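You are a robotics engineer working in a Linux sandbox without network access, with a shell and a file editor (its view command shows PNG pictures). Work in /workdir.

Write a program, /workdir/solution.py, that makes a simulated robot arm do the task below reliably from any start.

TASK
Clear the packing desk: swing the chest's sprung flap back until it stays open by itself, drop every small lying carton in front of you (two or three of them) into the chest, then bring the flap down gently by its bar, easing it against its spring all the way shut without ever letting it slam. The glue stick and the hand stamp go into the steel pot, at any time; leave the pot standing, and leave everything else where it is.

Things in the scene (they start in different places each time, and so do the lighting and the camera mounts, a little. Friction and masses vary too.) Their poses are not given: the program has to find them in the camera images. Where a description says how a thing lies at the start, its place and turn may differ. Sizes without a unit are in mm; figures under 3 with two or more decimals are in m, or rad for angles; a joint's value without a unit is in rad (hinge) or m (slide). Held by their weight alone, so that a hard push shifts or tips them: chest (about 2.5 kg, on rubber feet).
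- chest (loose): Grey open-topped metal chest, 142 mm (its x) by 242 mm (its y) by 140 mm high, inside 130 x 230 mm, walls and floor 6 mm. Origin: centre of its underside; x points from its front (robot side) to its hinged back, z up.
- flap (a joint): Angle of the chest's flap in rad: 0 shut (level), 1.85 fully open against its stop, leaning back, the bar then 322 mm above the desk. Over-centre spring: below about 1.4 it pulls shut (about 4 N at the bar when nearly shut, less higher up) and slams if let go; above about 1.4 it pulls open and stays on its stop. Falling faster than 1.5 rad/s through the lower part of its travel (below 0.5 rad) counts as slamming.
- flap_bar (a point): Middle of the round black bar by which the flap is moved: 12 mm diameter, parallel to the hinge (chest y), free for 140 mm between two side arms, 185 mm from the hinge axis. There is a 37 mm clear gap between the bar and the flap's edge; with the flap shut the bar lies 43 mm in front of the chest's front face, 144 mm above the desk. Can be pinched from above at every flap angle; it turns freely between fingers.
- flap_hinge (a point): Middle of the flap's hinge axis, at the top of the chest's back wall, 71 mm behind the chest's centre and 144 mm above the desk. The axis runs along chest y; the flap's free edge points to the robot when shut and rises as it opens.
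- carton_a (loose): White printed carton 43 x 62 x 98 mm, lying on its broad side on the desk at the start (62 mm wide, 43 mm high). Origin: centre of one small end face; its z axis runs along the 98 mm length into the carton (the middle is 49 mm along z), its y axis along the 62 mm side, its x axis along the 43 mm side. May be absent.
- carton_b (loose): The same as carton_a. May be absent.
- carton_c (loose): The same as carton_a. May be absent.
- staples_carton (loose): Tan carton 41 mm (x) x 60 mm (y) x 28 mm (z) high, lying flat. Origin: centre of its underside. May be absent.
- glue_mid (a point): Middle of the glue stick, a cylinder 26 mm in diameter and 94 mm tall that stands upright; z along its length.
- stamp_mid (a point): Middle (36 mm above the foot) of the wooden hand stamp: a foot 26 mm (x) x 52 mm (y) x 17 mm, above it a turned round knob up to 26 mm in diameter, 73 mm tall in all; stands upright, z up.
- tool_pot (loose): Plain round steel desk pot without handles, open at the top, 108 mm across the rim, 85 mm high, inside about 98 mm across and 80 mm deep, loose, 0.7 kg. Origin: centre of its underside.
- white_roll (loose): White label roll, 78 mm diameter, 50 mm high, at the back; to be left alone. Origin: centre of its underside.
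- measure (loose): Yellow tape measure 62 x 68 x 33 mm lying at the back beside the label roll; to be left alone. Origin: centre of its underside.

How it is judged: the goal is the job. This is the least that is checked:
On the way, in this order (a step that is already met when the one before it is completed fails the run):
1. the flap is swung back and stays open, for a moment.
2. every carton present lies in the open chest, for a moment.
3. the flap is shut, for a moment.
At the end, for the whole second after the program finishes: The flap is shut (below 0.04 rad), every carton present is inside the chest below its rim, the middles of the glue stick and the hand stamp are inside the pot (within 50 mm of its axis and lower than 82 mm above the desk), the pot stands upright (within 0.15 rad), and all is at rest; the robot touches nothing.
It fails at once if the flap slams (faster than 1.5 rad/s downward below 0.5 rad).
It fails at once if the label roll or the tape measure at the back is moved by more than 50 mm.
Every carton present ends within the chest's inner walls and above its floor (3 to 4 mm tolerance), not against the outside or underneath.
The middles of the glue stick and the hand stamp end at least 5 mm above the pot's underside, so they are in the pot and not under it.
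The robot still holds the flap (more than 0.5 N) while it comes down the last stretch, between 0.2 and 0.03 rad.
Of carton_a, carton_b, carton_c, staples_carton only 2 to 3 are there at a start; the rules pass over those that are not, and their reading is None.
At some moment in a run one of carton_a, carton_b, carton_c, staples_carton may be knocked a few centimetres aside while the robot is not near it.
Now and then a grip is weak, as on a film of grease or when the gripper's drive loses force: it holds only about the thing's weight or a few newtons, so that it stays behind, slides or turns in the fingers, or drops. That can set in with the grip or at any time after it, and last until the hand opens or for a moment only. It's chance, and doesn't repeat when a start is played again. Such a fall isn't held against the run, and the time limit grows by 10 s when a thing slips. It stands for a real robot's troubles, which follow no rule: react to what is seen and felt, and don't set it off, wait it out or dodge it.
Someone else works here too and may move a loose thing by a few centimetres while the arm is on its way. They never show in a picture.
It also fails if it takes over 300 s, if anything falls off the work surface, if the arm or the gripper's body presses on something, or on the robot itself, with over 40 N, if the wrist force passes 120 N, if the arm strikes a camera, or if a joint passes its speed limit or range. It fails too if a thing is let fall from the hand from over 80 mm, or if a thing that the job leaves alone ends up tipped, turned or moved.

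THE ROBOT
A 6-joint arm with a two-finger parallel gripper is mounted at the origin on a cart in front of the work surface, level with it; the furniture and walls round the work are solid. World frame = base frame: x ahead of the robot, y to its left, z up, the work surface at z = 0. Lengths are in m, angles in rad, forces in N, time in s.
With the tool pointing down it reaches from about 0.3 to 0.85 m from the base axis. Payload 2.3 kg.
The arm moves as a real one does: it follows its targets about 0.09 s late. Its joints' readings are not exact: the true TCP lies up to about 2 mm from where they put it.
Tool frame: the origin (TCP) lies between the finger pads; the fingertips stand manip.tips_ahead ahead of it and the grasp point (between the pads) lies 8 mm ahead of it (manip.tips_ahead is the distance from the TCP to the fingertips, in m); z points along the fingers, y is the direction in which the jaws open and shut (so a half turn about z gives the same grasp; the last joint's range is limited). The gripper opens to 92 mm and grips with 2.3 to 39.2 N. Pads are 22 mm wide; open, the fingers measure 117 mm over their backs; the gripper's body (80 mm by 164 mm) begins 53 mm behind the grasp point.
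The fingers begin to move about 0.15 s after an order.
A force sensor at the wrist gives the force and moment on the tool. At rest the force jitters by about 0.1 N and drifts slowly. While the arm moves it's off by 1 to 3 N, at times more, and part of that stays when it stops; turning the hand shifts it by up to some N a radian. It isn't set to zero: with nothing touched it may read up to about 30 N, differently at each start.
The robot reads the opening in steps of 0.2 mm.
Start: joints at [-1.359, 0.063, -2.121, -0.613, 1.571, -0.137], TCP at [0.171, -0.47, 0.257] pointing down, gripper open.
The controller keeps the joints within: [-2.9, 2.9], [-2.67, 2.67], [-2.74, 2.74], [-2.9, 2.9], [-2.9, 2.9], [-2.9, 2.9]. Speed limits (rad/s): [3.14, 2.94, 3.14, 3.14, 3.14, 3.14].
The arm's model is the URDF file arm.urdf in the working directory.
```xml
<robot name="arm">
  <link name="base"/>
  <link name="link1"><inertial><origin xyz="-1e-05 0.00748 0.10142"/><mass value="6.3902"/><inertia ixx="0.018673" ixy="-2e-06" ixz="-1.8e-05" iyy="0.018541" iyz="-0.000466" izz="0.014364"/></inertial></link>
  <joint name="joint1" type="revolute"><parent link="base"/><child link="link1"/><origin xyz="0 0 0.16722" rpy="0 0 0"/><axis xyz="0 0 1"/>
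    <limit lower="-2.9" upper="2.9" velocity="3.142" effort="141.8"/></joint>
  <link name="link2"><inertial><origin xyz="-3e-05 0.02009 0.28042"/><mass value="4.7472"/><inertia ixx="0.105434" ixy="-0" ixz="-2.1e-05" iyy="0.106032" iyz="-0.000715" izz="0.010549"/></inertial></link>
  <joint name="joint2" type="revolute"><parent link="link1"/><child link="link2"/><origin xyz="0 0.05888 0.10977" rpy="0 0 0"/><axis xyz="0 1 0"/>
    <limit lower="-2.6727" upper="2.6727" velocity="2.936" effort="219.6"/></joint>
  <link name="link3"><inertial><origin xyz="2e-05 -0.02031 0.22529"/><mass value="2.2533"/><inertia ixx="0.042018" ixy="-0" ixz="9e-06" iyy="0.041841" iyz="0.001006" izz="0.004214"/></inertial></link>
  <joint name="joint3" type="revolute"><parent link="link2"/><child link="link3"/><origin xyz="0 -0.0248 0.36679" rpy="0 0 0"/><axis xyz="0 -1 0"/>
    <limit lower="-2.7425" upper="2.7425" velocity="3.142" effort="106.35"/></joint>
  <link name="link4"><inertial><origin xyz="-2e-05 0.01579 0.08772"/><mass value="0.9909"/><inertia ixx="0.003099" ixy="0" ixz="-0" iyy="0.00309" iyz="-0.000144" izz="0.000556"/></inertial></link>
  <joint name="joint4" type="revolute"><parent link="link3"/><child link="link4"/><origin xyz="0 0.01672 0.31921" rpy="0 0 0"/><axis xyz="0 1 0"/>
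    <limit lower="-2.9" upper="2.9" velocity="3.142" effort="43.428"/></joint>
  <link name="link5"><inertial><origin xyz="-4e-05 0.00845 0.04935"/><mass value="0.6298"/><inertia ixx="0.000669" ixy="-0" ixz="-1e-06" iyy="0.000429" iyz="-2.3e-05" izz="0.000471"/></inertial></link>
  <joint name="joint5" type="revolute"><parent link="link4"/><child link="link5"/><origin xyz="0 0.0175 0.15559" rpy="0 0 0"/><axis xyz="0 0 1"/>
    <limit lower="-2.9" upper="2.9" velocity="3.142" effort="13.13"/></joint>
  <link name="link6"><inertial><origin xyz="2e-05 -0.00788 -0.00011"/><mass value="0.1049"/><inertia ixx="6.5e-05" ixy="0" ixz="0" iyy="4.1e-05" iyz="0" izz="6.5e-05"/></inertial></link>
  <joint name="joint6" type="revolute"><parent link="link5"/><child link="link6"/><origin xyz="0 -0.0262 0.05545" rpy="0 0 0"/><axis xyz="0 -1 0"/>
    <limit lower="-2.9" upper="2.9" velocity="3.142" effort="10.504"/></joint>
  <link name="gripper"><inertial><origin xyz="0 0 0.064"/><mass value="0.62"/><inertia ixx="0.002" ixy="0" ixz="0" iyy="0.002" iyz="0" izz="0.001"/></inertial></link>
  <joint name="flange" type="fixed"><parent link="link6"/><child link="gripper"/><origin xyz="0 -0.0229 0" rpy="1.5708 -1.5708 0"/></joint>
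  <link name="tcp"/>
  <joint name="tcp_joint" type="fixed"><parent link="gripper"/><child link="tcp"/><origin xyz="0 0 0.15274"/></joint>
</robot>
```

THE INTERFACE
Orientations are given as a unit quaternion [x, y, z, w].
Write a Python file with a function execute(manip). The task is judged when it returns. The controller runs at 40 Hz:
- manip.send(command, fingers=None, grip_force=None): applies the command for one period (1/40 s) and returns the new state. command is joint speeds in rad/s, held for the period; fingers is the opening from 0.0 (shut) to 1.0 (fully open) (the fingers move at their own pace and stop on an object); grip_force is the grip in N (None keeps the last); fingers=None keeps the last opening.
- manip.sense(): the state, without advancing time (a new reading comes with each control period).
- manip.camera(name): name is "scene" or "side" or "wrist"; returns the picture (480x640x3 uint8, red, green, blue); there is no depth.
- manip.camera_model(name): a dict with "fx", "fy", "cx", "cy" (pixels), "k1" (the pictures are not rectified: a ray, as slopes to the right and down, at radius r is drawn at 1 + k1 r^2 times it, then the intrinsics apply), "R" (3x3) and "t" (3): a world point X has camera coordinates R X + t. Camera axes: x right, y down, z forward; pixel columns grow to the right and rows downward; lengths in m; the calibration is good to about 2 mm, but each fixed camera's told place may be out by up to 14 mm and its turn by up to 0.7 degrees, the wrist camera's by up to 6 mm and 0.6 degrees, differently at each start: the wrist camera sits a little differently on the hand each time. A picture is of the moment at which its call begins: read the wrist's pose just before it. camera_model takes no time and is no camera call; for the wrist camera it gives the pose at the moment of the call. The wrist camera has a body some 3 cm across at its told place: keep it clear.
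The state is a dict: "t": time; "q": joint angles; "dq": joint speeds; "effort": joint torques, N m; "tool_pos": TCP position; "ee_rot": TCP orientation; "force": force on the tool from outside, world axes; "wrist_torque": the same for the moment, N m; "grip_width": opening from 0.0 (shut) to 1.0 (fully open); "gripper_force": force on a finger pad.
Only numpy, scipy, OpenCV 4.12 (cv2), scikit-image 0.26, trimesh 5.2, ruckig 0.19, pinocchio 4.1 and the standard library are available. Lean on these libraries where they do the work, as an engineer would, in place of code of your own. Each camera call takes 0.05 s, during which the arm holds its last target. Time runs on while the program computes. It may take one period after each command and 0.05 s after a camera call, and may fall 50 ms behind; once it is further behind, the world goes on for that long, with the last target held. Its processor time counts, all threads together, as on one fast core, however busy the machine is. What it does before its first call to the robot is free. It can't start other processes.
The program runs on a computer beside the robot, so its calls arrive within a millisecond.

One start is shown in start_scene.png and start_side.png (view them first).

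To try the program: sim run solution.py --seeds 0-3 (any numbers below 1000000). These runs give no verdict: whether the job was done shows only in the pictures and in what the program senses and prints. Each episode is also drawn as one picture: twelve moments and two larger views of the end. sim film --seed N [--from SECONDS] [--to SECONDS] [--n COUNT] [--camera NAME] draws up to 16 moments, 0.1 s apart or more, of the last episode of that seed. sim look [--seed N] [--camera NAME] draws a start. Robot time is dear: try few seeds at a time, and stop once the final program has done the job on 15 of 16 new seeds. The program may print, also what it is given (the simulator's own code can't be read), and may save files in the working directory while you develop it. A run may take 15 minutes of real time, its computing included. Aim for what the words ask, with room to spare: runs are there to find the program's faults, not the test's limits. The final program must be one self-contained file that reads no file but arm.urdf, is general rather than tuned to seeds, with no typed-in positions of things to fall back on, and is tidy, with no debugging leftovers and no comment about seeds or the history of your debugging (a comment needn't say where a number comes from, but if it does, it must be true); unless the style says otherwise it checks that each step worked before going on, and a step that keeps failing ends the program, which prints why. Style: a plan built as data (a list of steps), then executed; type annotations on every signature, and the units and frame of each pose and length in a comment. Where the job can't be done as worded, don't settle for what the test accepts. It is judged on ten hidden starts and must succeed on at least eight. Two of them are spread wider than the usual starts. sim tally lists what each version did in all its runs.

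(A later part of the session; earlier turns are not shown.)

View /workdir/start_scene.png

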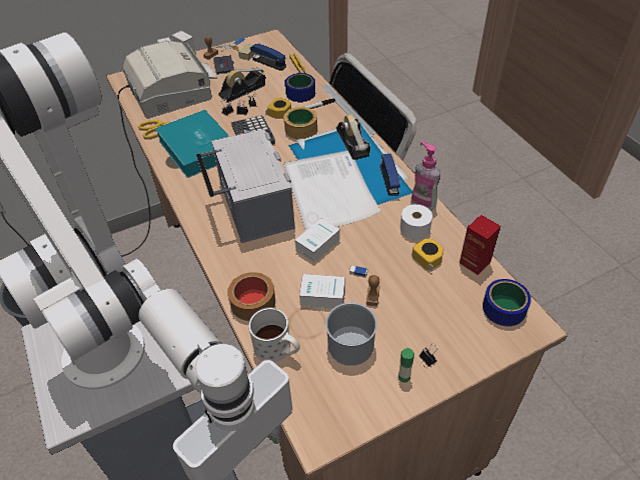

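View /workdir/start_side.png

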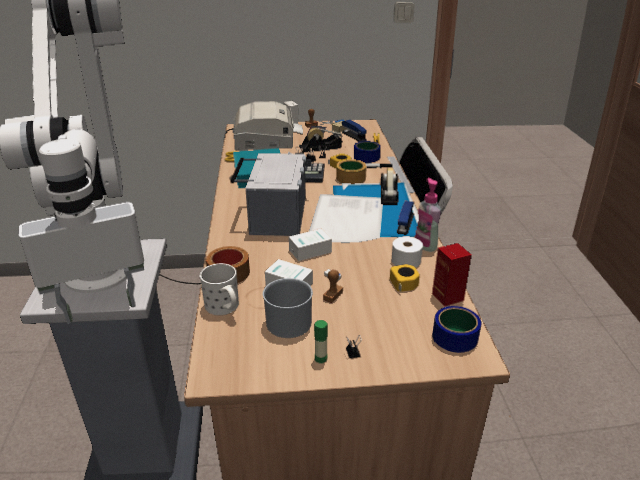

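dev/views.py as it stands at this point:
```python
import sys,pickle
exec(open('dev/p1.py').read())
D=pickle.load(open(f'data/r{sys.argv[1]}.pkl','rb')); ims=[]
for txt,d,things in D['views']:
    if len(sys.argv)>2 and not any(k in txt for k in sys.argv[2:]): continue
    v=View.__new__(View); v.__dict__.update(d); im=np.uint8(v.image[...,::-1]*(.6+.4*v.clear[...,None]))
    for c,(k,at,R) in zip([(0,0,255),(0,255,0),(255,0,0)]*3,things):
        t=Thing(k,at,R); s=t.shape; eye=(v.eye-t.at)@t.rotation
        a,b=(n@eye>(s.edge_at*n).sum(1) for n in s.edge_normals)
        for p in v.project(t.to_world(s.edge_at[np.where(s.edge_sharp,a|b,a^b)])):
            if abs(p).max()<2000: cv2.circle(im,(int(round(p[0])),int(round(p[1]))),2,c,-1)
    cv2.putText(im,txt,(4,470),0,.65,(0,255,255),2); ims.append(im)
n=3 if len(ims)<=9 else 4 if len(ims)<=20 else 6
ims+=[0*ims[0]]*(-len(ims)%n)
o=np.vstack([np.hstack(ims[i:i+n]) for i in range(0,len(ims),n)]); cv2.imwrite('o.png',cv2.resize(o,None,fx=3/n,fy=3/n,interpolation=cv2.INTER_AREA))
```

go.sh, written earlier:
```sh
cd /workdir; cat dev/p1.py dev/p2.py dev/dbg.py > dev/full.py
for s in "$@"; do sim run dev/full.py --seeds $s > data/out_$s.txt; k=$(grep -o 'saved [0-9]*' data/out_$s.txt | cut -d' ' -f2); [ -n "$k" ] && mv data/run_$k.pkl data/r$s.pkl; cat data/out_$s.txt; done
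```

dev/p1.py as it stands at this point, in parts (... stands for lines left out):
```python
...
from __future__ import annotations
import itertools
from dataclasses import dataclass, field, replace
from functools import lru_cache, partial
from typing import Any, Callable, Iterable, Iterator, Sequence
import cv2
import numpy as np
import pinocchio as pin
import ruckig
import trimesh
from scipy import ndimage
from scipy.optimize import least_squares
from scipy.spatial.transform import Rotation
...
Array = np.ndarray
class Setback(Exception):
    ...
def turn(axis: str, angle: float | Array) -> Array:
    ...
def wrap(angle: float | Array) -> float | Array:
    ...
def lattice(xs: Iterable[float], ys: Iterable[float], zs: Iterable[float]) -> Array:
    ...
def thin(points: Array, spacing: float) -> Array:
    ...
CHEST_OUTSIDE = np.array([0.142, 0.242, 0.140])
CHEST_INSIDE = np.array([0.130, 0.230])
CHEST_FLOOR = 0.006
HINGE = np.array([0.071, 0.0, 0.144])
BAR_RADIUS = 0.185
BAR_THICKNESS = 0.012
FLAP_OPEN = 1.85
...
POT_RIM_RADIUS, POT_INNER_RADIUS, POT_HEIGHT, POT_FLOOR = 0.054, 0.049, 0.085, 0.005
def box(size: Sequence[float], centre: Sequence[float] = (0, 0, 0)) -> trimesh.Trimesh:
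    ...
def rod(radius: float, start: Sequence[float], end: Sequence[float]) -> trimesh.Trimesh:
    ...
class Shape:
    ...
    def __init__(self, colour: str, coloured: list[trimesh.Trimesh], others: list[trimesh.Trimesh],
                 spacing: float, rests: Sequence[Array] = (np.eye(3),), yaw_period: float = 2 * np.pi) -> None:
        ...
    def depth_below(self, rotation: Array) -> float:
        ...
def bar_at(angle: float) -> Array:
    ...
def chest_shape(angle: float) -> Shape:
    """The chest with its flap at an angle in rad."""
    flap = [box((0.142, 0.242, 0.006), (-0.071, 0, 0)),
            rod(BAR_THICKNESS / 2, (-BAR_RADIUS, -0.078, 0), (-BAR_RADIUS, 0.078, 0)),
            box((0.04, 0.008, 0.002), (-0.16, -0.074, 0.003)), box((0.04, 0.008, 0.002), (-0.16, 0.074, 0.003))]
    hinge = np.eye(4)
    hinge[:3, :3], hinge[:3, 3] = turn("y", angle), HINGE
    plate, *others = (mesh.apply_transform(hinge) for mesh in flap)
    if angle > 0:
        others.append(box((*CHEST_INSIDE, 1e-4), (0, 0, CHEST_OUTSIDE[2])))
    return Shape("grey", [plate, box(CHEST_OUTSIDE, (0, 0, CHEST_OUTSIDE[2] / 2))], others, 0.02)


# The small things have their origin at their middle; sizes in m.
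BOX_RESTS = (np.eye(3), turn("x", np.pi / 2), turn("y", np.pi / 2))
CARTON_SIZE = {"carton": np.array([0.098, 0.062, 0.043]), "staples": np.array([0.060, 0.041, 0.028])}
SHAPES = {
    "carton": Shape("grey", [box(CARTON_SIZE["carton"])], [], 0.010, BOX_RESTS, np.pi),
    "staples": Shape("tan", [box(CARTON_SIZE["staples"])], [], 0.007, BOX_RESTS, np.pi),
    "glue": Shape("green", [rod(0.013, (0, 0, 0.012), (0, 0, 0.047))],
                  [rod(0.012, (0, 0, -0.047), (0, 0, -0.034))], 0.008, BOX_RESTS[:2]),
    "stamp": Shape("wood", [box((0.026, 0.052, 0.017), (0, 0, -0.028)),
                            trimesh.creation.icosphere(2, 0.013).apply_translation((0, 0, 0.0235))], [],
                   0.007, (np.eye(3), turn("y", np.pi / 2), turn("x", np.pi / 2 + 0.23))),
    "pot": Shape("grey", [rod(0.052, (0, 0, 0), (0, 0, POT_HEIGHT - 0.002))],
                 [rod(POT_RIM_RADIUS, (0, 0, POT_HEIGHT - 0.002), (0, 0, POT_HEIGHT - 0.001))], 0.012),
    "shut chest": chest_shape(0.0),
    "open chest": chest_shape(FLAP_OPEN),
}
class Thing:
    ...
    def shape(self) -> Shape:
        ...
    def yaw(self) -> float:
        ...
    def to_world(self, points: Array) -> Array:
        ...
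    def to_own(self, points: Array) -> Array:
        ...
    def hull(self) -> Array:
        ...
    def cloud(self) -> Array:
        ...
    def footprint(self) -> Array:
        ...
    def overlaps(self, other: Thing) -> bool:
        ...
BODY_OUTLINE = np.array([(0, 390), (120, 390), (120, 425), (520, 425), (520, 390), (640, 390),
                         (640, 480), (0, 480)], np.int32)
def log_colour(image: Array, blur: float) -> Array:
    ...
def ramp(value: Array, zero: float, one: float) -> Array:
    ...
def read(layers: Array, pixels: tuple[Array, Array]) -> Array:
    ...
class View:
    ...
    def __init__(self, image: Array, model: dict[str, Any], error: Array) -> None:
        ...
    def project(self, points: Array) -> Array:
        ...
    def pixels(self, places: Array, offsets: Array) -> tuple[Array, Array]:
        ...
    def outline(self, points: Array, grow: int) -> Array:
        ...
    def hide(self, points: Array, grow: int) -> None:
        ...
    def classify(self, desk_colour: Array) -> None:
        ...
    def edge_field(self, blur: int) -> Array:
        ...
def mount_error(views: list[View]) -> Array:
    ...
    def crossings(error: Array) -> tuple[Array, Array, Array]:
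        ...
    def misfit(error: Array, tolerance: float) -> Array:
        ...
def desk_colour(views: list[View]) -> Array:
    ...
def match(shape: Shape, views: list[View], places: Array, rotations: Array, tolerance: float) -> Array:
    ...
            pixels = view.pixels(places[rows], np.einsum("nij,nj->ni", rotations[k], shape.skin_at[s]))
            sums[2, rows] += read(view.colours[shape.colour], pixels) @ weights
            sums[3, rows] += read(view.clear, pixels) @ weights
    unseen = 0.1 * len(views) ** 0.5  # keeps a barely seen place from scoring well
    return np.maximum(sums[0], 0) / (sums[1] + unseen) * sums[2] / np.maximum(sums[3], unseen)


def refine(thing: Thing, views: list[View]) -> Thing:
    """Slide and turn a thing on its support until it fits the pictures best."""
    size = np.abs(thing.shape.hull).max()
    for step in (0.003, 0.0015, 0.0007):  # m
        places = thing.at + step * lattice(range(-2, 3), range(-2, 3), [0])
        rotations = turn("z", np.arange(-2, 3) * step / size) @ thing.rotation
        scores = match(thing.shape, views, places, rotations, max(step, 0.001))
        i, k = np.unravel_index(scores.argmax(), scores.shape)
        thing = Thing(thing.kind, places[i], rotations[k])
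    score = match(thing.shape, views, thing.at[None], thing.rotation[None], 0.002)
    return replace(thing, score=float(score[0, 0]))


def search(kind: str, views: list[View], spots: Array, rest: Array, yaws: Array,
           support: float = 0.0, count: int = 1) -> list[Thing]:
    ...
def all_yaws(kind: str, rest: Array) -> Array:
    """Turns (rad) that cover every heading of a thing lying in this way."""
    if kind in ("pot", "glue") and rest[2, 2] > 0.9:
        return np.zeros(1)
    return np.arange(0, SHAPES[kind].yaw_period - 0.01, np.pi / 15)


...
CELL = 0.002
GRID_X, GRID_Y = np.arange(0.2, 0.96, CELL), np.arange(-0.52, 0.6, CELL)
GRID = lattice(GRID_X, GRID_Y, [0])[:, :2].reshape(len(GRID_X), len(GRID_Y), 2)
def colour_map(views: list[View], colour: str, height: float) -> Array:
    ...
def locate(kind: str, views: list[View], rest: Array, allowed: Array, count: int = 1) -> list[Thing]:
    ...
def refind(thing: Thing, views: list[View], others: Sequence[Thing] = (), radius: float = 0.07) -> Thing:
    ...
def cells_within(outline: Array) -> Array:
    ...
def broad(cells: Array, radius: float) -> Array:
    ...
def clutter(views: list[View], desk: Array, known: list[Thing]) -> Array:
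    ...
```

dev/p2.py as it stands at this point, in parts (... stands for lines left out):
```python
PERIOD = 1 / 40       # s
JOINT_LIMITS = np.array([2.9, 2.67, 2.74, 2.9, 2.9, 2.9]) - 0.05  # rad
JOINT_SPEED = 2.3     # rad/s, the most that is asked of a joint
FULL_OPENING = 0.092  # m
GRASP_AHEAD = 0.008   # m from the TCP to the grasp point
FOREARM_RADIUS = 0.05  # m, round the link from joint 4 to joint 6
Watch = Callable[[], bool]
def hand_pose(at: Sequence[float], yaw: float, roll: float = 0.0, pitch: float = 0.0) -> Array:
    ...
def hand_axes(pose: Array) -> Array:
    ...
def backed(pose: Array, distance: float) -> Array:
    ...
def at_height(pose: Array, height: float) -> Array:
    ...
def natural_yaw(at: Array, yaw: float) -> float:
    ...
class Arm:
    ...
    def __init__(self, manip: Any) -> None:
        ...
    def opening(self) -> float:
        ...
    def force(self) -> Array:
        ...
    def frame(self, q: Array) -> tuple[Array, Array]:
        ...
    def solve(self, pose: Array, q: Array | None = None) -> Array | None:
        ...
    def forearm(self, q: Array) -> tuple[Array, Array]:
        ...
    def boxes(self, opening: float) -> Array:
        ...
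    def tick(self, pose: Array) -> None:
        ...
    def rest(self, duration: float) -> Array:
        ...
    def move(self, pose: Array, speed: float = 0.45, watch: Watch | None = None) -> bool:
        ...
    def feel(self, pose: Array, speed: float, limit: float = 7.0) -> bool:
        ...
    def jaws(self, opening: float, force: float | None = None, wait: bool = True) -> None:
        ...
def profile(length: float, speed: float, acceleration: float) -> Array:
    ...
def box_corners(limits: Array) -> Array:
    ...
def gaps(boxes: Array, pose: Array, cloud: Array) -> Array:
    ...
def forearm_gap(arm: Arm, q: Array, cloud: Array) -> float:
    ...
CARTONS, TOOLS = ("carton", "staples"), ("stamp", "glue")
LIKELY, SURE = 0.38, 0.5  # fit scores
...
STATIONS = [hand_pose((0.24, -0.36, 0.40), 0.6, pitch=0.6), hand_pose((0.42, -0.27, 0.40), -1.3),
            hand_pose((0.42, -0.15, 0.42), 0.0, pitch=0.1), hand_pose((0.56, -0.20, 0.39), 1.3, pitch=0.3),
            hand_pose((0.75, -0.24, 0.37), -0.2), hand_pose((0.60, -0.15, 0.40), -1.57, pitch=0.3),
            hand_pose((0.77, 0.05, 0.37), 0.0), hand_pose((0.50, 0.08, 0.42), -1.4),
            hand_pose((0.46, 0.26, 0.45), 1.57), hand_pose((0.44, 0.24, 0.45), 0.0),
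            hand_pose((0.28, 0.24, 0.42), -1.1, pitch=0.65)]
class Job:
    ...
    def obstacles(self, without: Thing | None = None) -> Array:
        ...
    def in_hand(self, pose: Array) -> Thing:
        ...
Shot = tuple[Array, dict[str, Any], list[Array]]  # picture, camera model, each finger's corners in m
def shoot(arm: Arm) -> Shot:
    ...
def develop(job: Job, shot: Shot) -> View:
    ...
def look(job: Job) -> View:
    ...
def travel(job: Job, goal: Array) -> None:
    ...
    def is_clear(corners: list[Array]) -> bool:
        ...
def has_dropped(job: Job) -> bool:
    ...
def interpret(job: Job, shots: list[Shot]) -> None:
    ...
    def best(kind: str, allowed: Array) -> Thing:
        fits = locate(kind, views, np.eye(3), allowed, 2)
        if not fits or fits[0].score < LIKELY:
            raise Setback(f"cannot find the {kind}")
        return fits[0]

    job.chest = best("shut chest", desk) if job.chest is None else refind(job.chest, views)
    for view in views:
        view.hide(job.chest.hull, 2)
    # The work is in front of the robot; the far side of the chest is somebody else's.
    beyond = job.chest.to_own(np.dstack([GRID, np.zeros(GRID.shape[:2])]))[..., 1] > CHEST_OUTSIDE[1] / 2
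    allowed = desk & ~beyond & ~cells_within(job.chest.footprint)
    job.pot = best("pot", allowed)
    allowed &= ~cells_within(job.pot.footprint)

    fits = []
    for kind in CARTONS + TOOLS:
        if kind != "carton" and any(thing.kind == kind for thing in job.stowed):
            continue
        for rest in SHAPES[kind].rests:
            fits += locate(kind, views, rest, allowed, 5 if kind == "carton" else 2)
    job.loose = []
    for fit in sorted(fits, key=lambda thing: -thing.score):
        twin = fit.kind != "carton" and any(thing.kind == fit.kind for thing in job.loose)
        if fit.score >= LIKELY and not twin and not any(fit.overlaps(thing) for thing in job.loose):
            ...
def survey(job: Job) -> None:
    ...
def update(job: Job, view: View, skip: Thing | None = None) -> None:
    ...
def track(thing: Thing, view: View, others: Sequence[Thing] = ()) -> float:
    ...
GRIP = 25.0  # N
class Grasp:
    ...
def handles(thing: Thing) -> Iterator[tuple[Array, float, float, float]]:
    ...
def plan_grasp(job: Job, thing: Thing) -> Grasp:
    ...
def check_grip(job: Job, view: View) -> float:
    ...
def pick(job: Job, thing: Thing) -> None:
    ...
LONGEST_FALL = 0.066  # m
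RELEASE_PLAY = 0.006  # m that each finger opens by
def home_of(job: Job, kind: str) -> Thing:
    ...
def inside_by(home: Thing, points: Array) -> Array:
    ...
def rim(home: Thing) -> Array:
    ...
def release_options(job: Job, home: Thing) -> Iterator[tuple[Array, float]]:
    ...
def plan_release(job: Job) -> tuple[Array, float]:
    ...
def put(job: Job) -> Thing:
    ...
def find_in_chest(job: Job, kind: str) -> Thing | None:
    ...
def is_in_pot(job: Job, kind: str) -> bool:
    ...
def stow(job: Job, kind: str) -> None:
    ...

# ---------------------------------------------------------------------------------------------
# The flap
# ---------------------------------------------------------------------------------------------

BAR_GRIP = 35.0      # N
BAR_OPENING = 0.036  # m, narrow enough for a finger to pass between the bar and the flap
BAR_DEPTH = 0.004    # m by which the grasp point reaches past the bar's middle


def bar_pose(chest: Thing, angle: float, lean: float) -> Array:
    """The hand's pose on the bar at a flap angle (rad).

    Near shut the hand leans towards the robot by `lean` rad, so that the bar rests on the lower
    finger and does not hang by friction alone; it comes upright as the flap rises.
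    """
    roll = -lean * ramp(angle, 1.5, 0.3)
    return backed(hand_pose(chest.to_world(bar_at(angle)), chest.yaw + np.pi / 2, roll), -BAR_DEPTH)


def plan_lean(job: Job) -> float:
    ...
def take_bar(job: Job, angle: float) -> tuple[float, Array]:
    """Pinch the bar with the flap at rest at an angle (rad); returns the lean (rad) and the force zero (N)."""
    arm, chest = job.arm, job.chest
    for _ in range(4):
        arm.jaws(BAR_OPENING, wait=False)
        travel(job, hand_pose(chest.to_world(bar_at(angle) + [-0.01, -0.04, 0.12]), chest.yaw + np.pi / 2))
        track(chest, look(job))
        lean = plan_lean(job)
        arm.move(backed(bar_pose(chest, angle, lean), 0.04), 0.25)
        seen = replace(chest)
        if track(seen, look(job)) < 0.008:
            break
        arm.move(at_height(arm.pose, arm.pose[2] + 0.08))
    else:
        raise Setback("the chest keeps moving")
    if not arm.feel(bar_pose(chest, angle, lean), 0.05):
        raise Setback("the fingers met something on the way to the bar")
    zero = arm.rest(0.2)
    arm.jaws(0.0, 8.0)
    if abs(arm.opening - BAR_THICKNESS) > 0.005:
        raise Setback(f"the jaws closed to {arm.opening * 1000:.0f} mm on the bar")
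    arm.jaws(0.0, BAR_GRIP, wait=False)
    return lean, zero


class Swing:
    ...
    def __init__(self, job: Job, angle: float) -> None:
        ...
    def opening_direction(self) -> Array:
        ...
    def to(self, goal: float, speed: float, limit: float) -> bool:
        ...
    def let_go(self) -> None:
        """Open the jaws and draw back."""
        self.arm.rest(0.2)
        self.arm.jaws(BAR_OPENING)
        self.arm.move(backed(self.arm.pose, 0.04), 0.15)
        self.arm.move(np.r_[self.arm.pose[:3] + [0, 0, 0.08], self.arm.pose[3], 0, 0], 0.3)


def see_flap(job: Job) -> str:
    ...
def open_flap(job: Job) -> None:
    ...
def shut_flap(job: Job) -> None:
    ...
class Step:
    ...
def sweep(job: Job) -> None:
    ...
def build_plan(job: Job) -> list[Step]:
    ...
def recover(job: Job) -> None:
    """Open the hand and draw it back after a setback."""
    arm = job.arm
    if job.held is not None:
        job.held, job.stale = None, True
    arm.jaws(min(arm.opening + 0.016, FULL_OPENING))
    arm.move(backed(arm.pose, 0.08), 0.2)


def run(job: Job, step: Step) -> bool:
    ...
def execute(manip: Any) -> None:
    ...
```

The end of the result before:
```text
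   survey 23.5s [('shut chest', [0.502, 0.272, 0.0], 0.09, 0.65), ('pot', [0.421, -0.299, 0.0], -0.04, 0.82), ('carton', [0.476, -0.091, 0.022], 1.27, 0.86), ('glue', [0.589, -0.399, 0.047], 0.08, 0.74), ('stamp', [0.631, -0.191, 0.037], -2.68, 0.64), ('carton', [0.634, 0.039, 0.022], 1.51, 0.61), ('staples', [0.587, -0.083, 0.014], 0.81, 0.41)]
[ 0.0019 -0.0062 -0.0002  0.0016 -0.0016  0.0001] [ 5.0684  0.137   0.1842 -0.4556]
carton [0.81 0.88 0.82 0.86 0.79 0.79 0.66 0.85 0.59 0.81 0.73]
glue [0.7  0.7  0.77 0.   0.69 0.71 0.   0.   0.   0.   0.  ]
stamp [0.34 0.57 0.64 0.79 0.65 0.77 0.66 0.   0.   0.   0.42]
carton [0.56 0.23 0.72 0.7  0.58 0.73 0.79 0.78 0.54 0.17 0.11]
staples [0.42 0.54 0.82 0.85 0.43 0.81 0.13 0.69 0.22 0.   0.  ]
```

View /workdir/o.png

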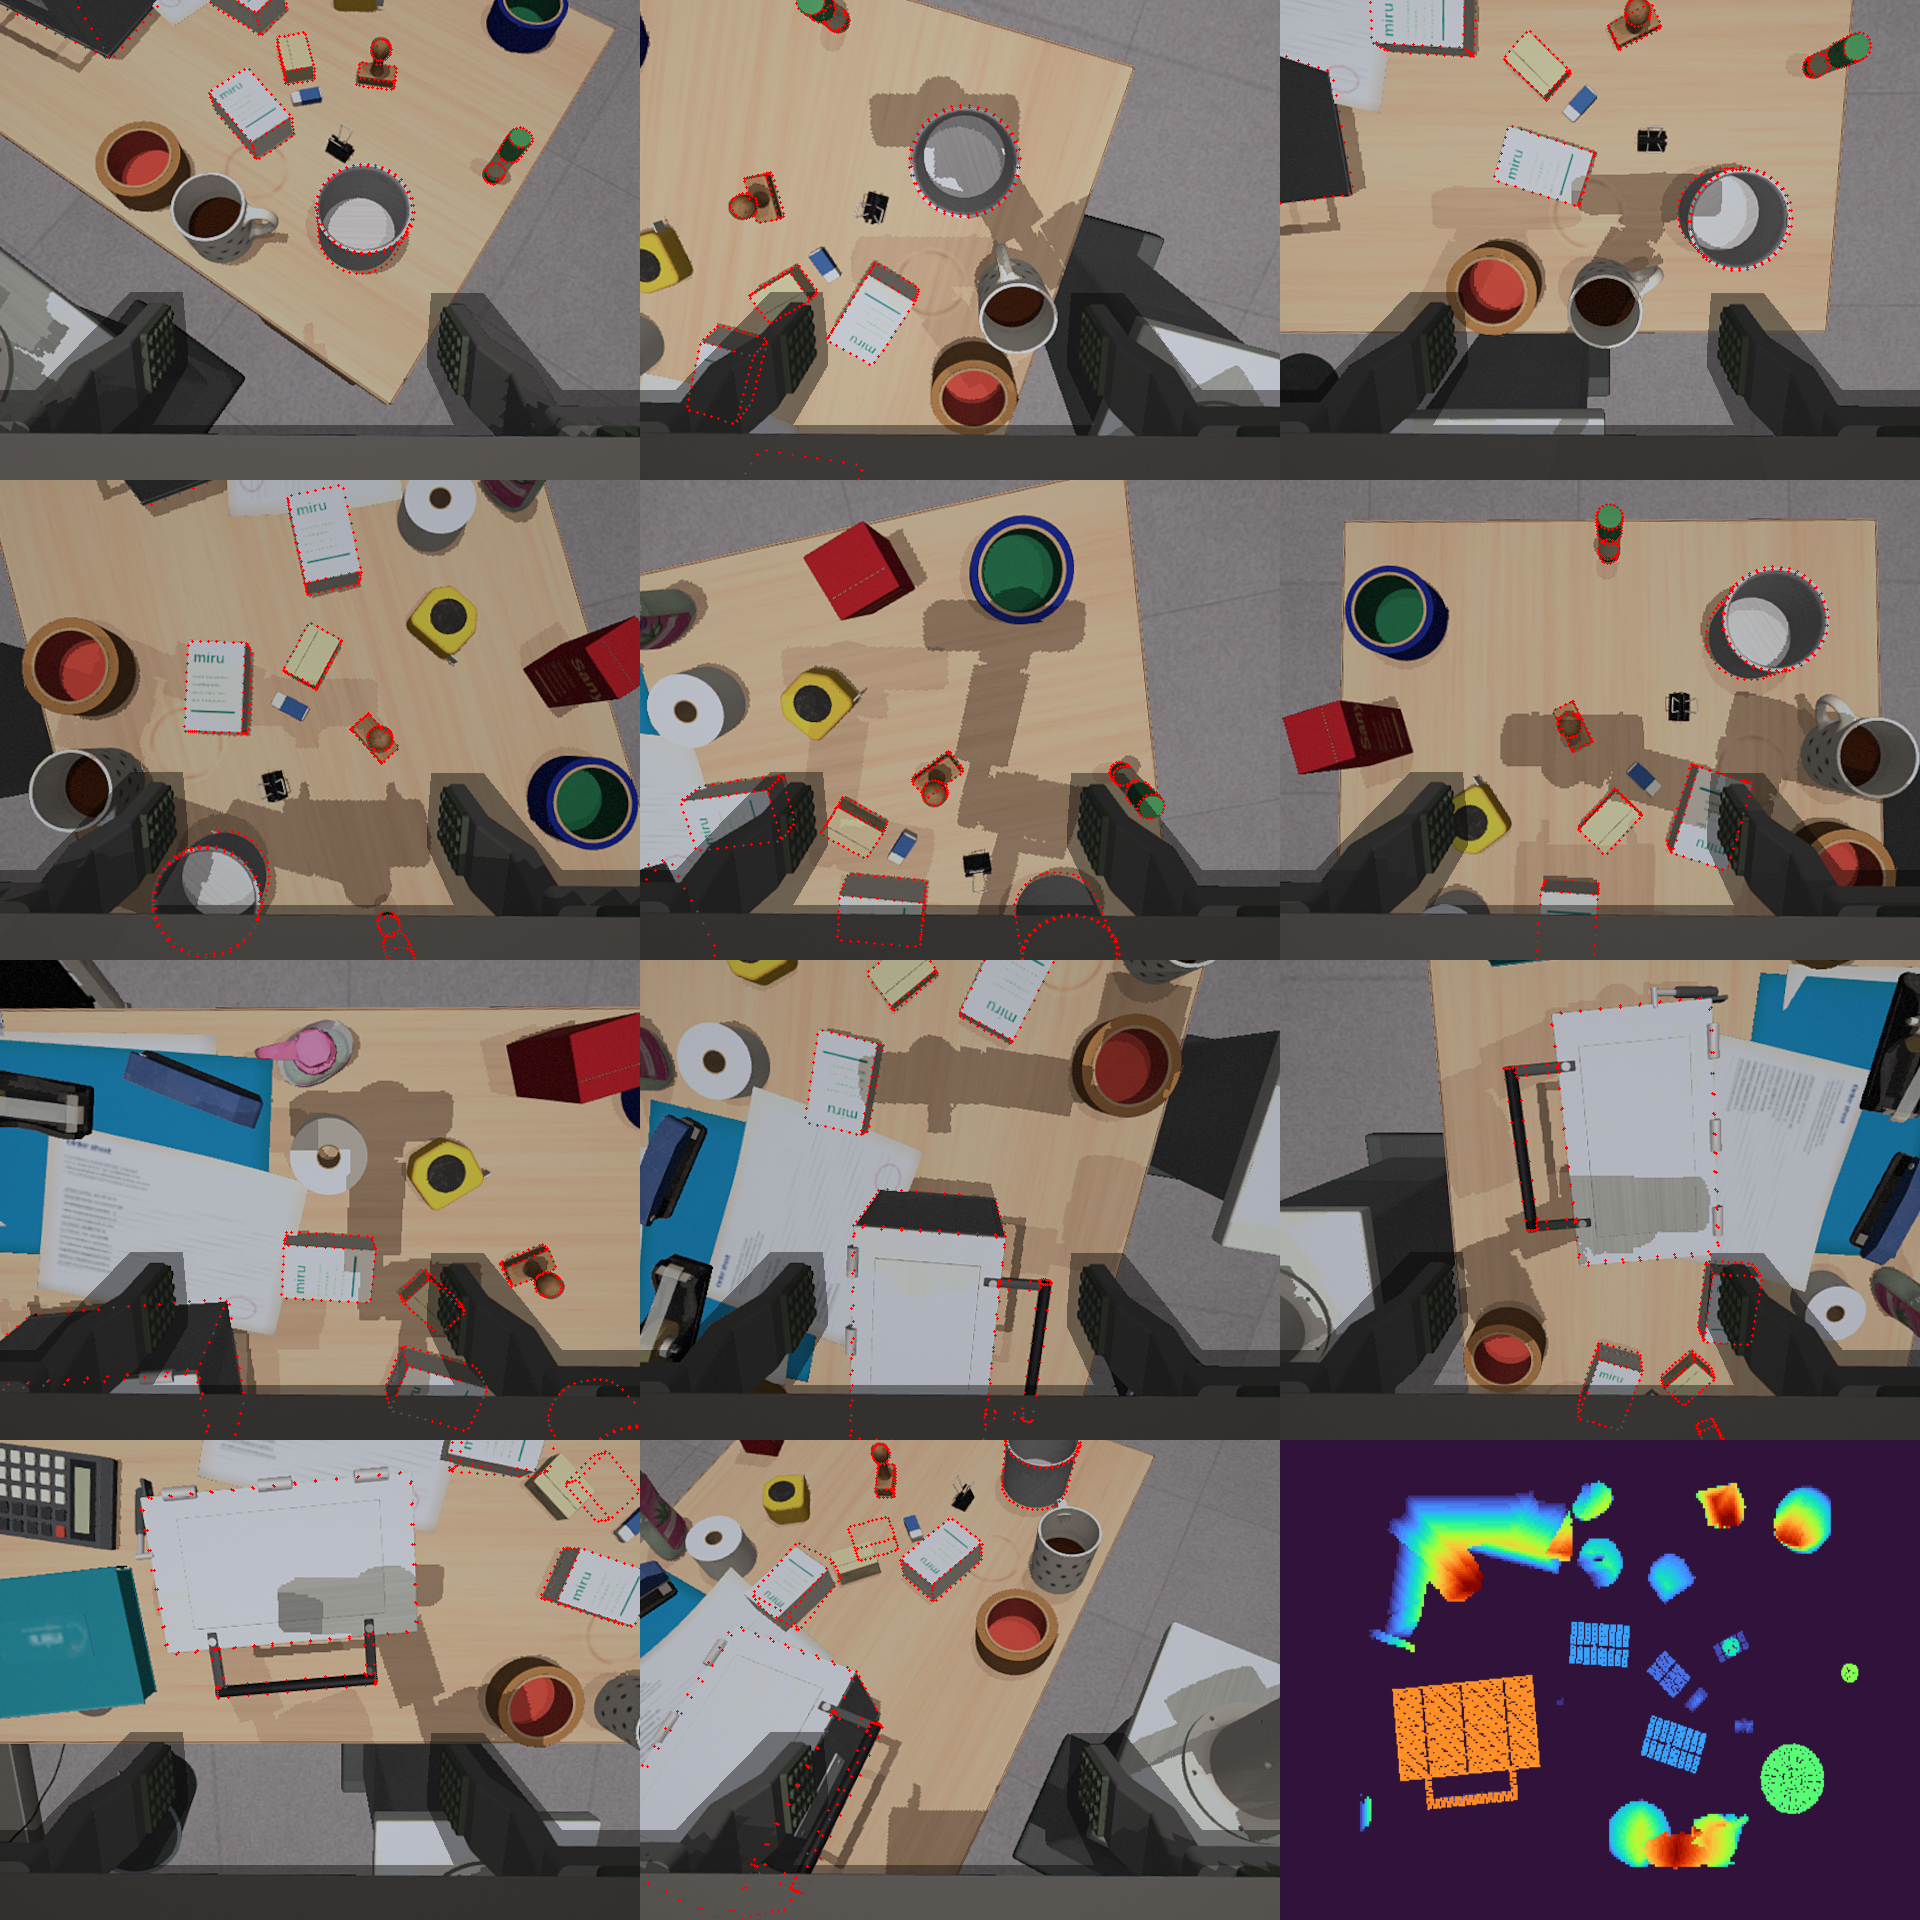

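```bash
cd /workdir; python3 - <<'E'
s=open('dev/p1.py').read()
a=s.index('    "pot": Shape(');b=s.index('    "shut chest"')
s=s[:a]+'''    "pot": Shape("grey", [trimesh.creation.revolve([(0, 0), (0.052, 0), (POT_RIM_RADIUS, 0.083), (0, 0.083)], sections=28)],
                 [rod(0.05, (0, 0, POT_HEIGHT - 0.0011), (0, 0, POT_HEIGHT - 0.001))], 0.012),
'''+s[b:]
s=s.replace('''        rotations = turn("z", np.arange(-2, 3) * step / size) @ thing.rotation
''','''        yaws = np.zeros(1) if is_round(thing.kind, thing.rotation) else np.arange(-2, 3) * step / size
        rotations = turn("z", yaws) @ thing.rotation
''')
s=s.replace('''    if kind in ("pot", "glue") and rest[2, 2] > 0.9:
        return np.zeros(1)
    return np.arange(0, SHAPES[kind].yaw_period - 0.01, np.pi / 15)
''','''    return np.zeros(1) if is_round(kind, rest) else np.arange(0, SHAPES[kind].yaw_period - 0.01, np.pi / 15)
''')
s=s.replace('''def refine(''','''def is_round(kind: str, rotation: Array) -> bool:
    """Whether a thing turned like this looks the same at every heading."""
    return kind in ("pot", "glue") and rotation[2, 2] > 0.9


def refine(''')
open('dev/p1.py','w').write(s)
s=open('dev/p2.py').read()
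a=s.index('def bar_pose(');b=s.index('    if not arm.feel(bar_pose')
s=s[:a]+'''def bar_pose(chest: Thing, angle: float, lean: Array) -> Array:
    """The hand's pose on the bar at a flap angle (rad).

    Near shut the hand leans towards the robot, by the roll and pitch in `lean` (rad), so that the
    bar rests on the lower finger and does not hang by friction alone. It comes upright as the flap rises.
    """
    pose = hand_pose(chest.to_world(bar_at(angle)), chest.yaw + np.pi / 2, *lean * ramp(angle, 1.5, 0.3))
    return backed(pose, -BAR_DEPTH)


def over_bar(chest: Thing, angle: float) -> Array:
    """The pose from which the hand looks at the bar and goes down to it."""
    return hand_pose(chest.to_world(bar_at(angle) + [0.0, -0.03, 0.11]), chest.yaw + np.pi / 2)


def plan_lean(job: Job) -> Array:
    """The largest lean (roll, pitch; rad) at which the arm need not fold too close to its base."""
    arm, chest = job.arm, job.chest

    def is_roomy(pose: Array) -> bool:
        q = arm.solve(pose)
        return q is not None and arm.forearm(q)[0] @ [np.cos(q[0]), np.sin(q[0]), 0] > 0.165

    for lean in -lattice(np.arange(0.8, 0.05, -0.1), (0.0, 0.3, 0.6), [0])[:, :2]:
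        arc = [bar_pose(chest, angle, lean) for angle in np.arange(0, 1.0, 0.15)]
        if all(map(is_roomy, (*arc, *np.linspace(over_bar(chest, 0.0), backed(arc[0], BAR_STANDOFF), 8)[1:]))):
            return lean
    return np.zeros(2)


def take_bar(job: Job, angle: float) -> tuple[Array, Array]:
    """Pinch the bar with the flap at rest at an angle (rad); returns the lean (rad) and the force zero (N)."""
    arm, chest = job.arm, job.chest
    for _ in range(4):
        arm.jaws(BAR_OPENING, wait=False)
        travel(job, over_bar(chest, angle))
        if track(chest, look(job)) > 0.01:
            continue
        lean = plan_lean(job)
        note("lean", lean)
        arm.move(backed(bar_pose(chest, angle, lean), BAR_STANDOFF), 0.25)
        if track(replace(chest), look(job)) < 0.008:
            break
        arm.move(over_bar(chest, angle), 0.25)
    else:
        raise Setback("the chest keeps moving")
'''+s[b:]
s=s.replace("BAR_DEPTH = 0.004 ","BAR_STANDOFF = 0.035  # m from the bar at which the hand stops for a last look\nBAR_DEPTH = 0.004 ")
s=s.replace('''        self.arm.move(backed(self.arm.pose, 0.04), 0.15)
        self.arm.move(np.r_[self.arm.pose[:3] + [0, 0, 0.08], self.arm.pose[3], 0, 0], 0.3)
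''','''        self.arm.move(backed(self.arm.pose, BAR_STANDOFF), 0.15)
        self.arm.move(over_bar(self.chest, self.angle), 0.3)
''')
s=s.replace('''    arm.move(backed(arm.pose, 0.08), 0.2)


def run''','''    for pose in (backed(arm.pose, 0.035), np.r_[backed(arm.pose, 0.02)[:3] + [0, 0, 0.09], arm.pose[3], 0, 0]):
        if arm.solve(pose, arm.q) is not None:
            arm.move(pose, 0.2)


def run''')
s=s.replace("if fit.score >= LIKELY and not twin","if fit.score >= (0.25 if fit.kind == \"staples\" else LIKELY) and not twin")
open('dev/p2.py','w').write(s)
E
bash dev/go.sh 8
```

```text
seed 8: ran (111.17 s, 6.15 s of it while the program computed)
  peaks (forces smoothed over 0.04 s; joint_speed as a share of its limit): {'wrist_N': 9.28, 'joint_speed': 0.7}; upsets: ['staples_carton knocked at 17.2 s', 'carton_a was moved 16 mm at 31.2 s']
  printed:
       survey 9.4s [('shut chest', [0.502, 0.272, 0.0], 0.09, 0.65), ('pot', [0.421, -0.299, 0.0], 0.0, 0.8), ('carton', [0.476, -0.091, 0.022], 1.27, 0.86), ('glue', [0.589, -0.399, 0.047], 0.0, 0.74), ('stamp', [0.631, -0.191, 0.037], -2.68, 0.64), ('carton', [0.634, 0.039, 0.022], 1.51, 0.61), ('staples', [0.587, -0.083, 0.014], 0.81, 0.41)]
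     20.6 s  survey the desk: done
       [29.6] track stamp 0.644 0.7
       [30.6] track stamp 0.675 0.503
       [32.7] grip 0.661 0.678 [ 0.    -0.     0.001]
       [35.5] grip 0.605 0.622 [-0.002  0.     0.003]
       [35.5] track pot 0.802 1.5
       [40.4] track pot 0.635 1.063
       [40.4] inpot 0.12
     40.4 s  put the stamp into the pot: done
       [42.1] track glue 0.729 0.361
       [43.1] track glue 0.768 0.0
       [45.3] grip 0.568 0.664 [-0.003  0.     0.01 ]
       [47.8] grip 0.578 0.599 [-0.002 -0.     0.006]
       [47.8] track pot 0.526 0.0
       [52.0] track pot 0.55 0.0
       [52.0] inpot 0.09
     52.0 s  put the glue into the pot: done
       [54.6] track shut chest 0.645 1.809
       [54.6] lean [-0.8 -0.3]
       [56.3] track shut chest 0.55 1.7
       [66.3] flap [0.756 0.459]
     66.3 s  swing the flap open: done
       [69.5] track carton 0.836 1.893
       [70.6] track carton 0.854 1.516
       [72.8] grip 0.782 0.821 [-0.001  0.     0.001]
       [76.2] grip 0.773 0.825 [-0.002 -0.    -0.003]
       [76.2] track open chest 0.576 1.584
       [82.2] inchest [0.49 0.49 0.86]
       [82.2] inchest [0.49 0.49 0.86]
     82.2 s  put a carton into the chest: done
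       [85.0] track carton 0.849 34.111
       [85.8] track carton 0.841 0.8
       [86.8] track carton 0.876 0.707
       [88.9] grip 0.786 0.822 [-0.002 -0.     0.002]
       [93.0] grip 0.746 0.782 [-0.004  0.    -0.001]
       [93.0] track open chest 0.538 1.41
       [99.2] inchest [0.55 0.59 0.86]
       [99.2] inchest [0.55 0.59 0.86]
     99.2 s  put a carton into the chest: done
       [101.8] LOST staples 
    101.8 s  put a staples into the chest, try 1: lost sight of the staples
       [104.4] LOST staples 
    104.4 s  put a staples into the chest, try 2: lost sight of the staples
       [107.0] LOST staples 
    107.0 s  put a staples into the chest, try 3: lost sight of the staples
       [109.7] LOST staples 
    109.7 s  put a staples into the chest, try 4: lost sight of the staples
    Stopped: could not put a staples into the chest in 4 tries.
    saved 15848
seed 8 drawn, picture: /workdir/pics/film_10_8.png
1 run
```

```bash
cd /workdir; python3 dev/views.py 8 chest flap carton LOST 72. 76. 93.; python3 -c "import matplotlib" ; cat > dev/trace.py <<'E'
import sys,pickle,numpy as np
np.set_printoptions(precision=3,suppress=True,linewidth=200)
D=pickle.load(open(f'data/r{sys.argv[1]}.pkl','rb')); a,b,n=float(sys.argv[2]),float(sys.argv[3]),int(sys.argv[4])
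L=[s for s in D['log'] if a<=s['t']<=b]; f0=L[0]['force']
for s in L[::n]: print('%.2f'%s['t'],s['tool_pos'],(s['force']-f0).round(1),'w %.1f g %.1f'%(s['grip_width']*92,s['gripper_force']))
E
python3 dev/trace.py 8 56.3 64.5 6
```

View /workdir/o.png

```text
56.36 [0.363 0.272 0.174] [0. 0. 0.] w 35.9 g 0.0
56.51 [0.362 0.272 0.172] [-0.2  0.8 -0.2] w 35.9 g 0.0
56.66 [0.364 0.271 0.169] [ 0.2  0.5 -0.2] w 35.9 g 0.0
56.81 [0.369 0.269 0.162] [ 1.  -0.7 -1.7] w 35.9 g 0.0
56.96 [0.375 0.267 0.157] [ 0.3  0.1 -2.1] w 35.9 g 0.0
57.11 [0.38  0.266 0.153] [-0.3  0.1 -0.8] w 35.9 g 0.0
57.26 [0.385 0.264 0.148] [ 0.6  0.4 -1.7] w 35.9 g 0.0
57.41 [0.387 0.263 0.146] [ 0.  -0.  -1.1] w 35.9 g 0.0
57.56 [0.387 0.264 0.147] [-0.  -0.1 -1.2] w 35.9 g 0.0
57.71 [0.387 0.264 0.147] [-0.1  0.6 -0.9] w 30.8 g 0.0
57.86 [0.387 0.263 0.147] [ 3.1  1.4 -0.7] w 12.1 g 2.3
58.01 [0.387 0.263 0.147] [ 4.8  0.9 -0.7] w 11.8 g 8.0
58.16 [0.387 0.263 0.147] [ 5.7  1.  -0.9] w 11.1 g 35.0
58.31 [0.387 0.264 0.148] [ 2.8 -3.2 -5.7] w 11.1 g 35.0
58.46 [0.387 0.264 0.151] [ 3.3 -3.8 -5.8] w 11.1 g 35.0
58.61 [0.387 0.264 0.159] [-0.9 -3.9 -7. ] w 11.1 g 35.0
58.76 [0.388 0.264 0.172] [-3.5 -3.9 -6.2] w 11.1 g 35.0
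58.91 [0.39  0.264 0.186] [-6.5 -3.9 -5.2] w 11.1 g 35.0
59.06 [0.393 0.264 0.199] [-6.8 -3.9 -5.9] w 11.1 g 35.0
59.21 [0.397 0.264 0.21 ] [-6.6 -0.9 -5.9] w 11.1 g 35.0
59.36 [0.402 0.264 0.226] [ 4.8  1.7 -8.1] w 11.1 g 35.0
59.51 [0.409 0.265 0.239] [-8. -0. -2.] w 11.1 g 35.0
59.66 [0.416 0.265 0.25 ] [-1.3  2.4 -4.5] w 11.1 g 35.0
59.81 [0.424 0.266 0.262] [-4.9  1.1 -2.7] w 11.1 g 35.0
59.96 [0.434 0.267 0.273] [-5.8 -1.6 -0.3] w 11.1 g 35.0
60.11 [0.443 0.268 0.283] [-2.6 -0.1 -0.5] w 11.1 g 35.0
60.26 [0.454 0.268 0.293] [-4.9 -0.7  1. ] w 11.1 g 35.0
60.41 [0.465 0.269 0.302] [-4.6 -0.7 -0. ] w 11.1 g 35.0
60.56 [0.477 0.27  0.309] [-1.7  1.  -0.9] w 11.1 g 35.0
60.71 [0.489 0.271 0.316] [-1.3  0.2 -2.3] w 11.1 g 35.0
60.86 [0.502 0.273 0.322] [-1.7  0.1  0.3] w 11.1 g 35.0
61.01 [0.516 0.274 0.327] [-1.6 -0.2 -0.3] w 11.1 g 35.0
61.16 [0.529 0.275 0.331] [-2.1  0.9  1. ] w 11.1 g 35.0
61.31 [0.543 0.276 0.334] [-0.9  0.1  0.3] w 11.1 g 35.0
61.46 [0.558 0.277 0.336] [ 0.  -0.  -2.1] w 11.1 g 35.0
61.61 [0.572 0.279 0.336] [-2.1 -1.4  2.7] w 11.1 g 35.0
61.76 [0.585 0.28  0.336] [-0.8 -0.2  1.8] w 11.1 g 35.0
61.91 [0.599 0.281 0.334] [-1.4 -0.6  0.8] w 11.1 g 35.0
62.06 [0.611 0.282 0.332] [-0.2  0.2  2.6] w 11.1 g 35.0
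62.21 [0.618 0.283 0.33 ] [0.6 3.7 3.8] w 11.1 g 35.0
62.36 [0.62  0.283 0.329] [0.1 3.2 2.5] w 11.1 g 35.0
62.51 [0.62  0.283 0.329] [0.2 3.2 2.5] w 11.1 g 35.0
62.66 [0.62  0.283 0.329] [0.1 4.  1.8] w 11.1 g 35.0
62.81 [0.62  0.282 0.329] [ 1.6  0.9 -2.6] w 16.5 g 0.8
62.96 [0.621 0.282 0.328] [-0.2  0.5 -1.3] w 33.4 g 0.0
63.11 [0.621 0.282 0.328] [ 0.1  0.6 -1.2] w 35.9 g 0.0
63.26 [0.621 0.282 0.329] [ 0.1  0.5 -1.3] w 35.9 g 0.0
63.41 [0.62  0.281 0.333] [-1.5 -0.4 -1.9] w 35.9 g 0.0
63.56 [0.621 0.282 0.356] [ 0.5  1.  -1.5] w 35.9 g 0.0
63.71 [0.622 0.282 0.368] [ 0.5 -0.6 -1. ] w 35.9 g 0.0
63.86 [0.62  0.281 0.365] [ 0.5  0.3 -2.2] w 35.9 g 0.0
64.01 [0.62  0.274 0.382] [ 2.4  1.9 -2.2] w 35.9 g 0.0
64.16 [0.622 0.261 0.421] [-0.2  1.   0.9] w 35.9 g 0.0
64.31 [0.624 0.254 0.443] [ 0.5  0.6 -0.4] w 35.9 g 0.0
64.46 [0.623 0.253 0.441] [ 0.3  0.8 -1.4] w 35.9 g 0.0
Traceback (most recent call last):
  File "<string>", line 1, in <module>
    import matplotlib
ModuleNotFoundError: No module named 'matplotlib'
```

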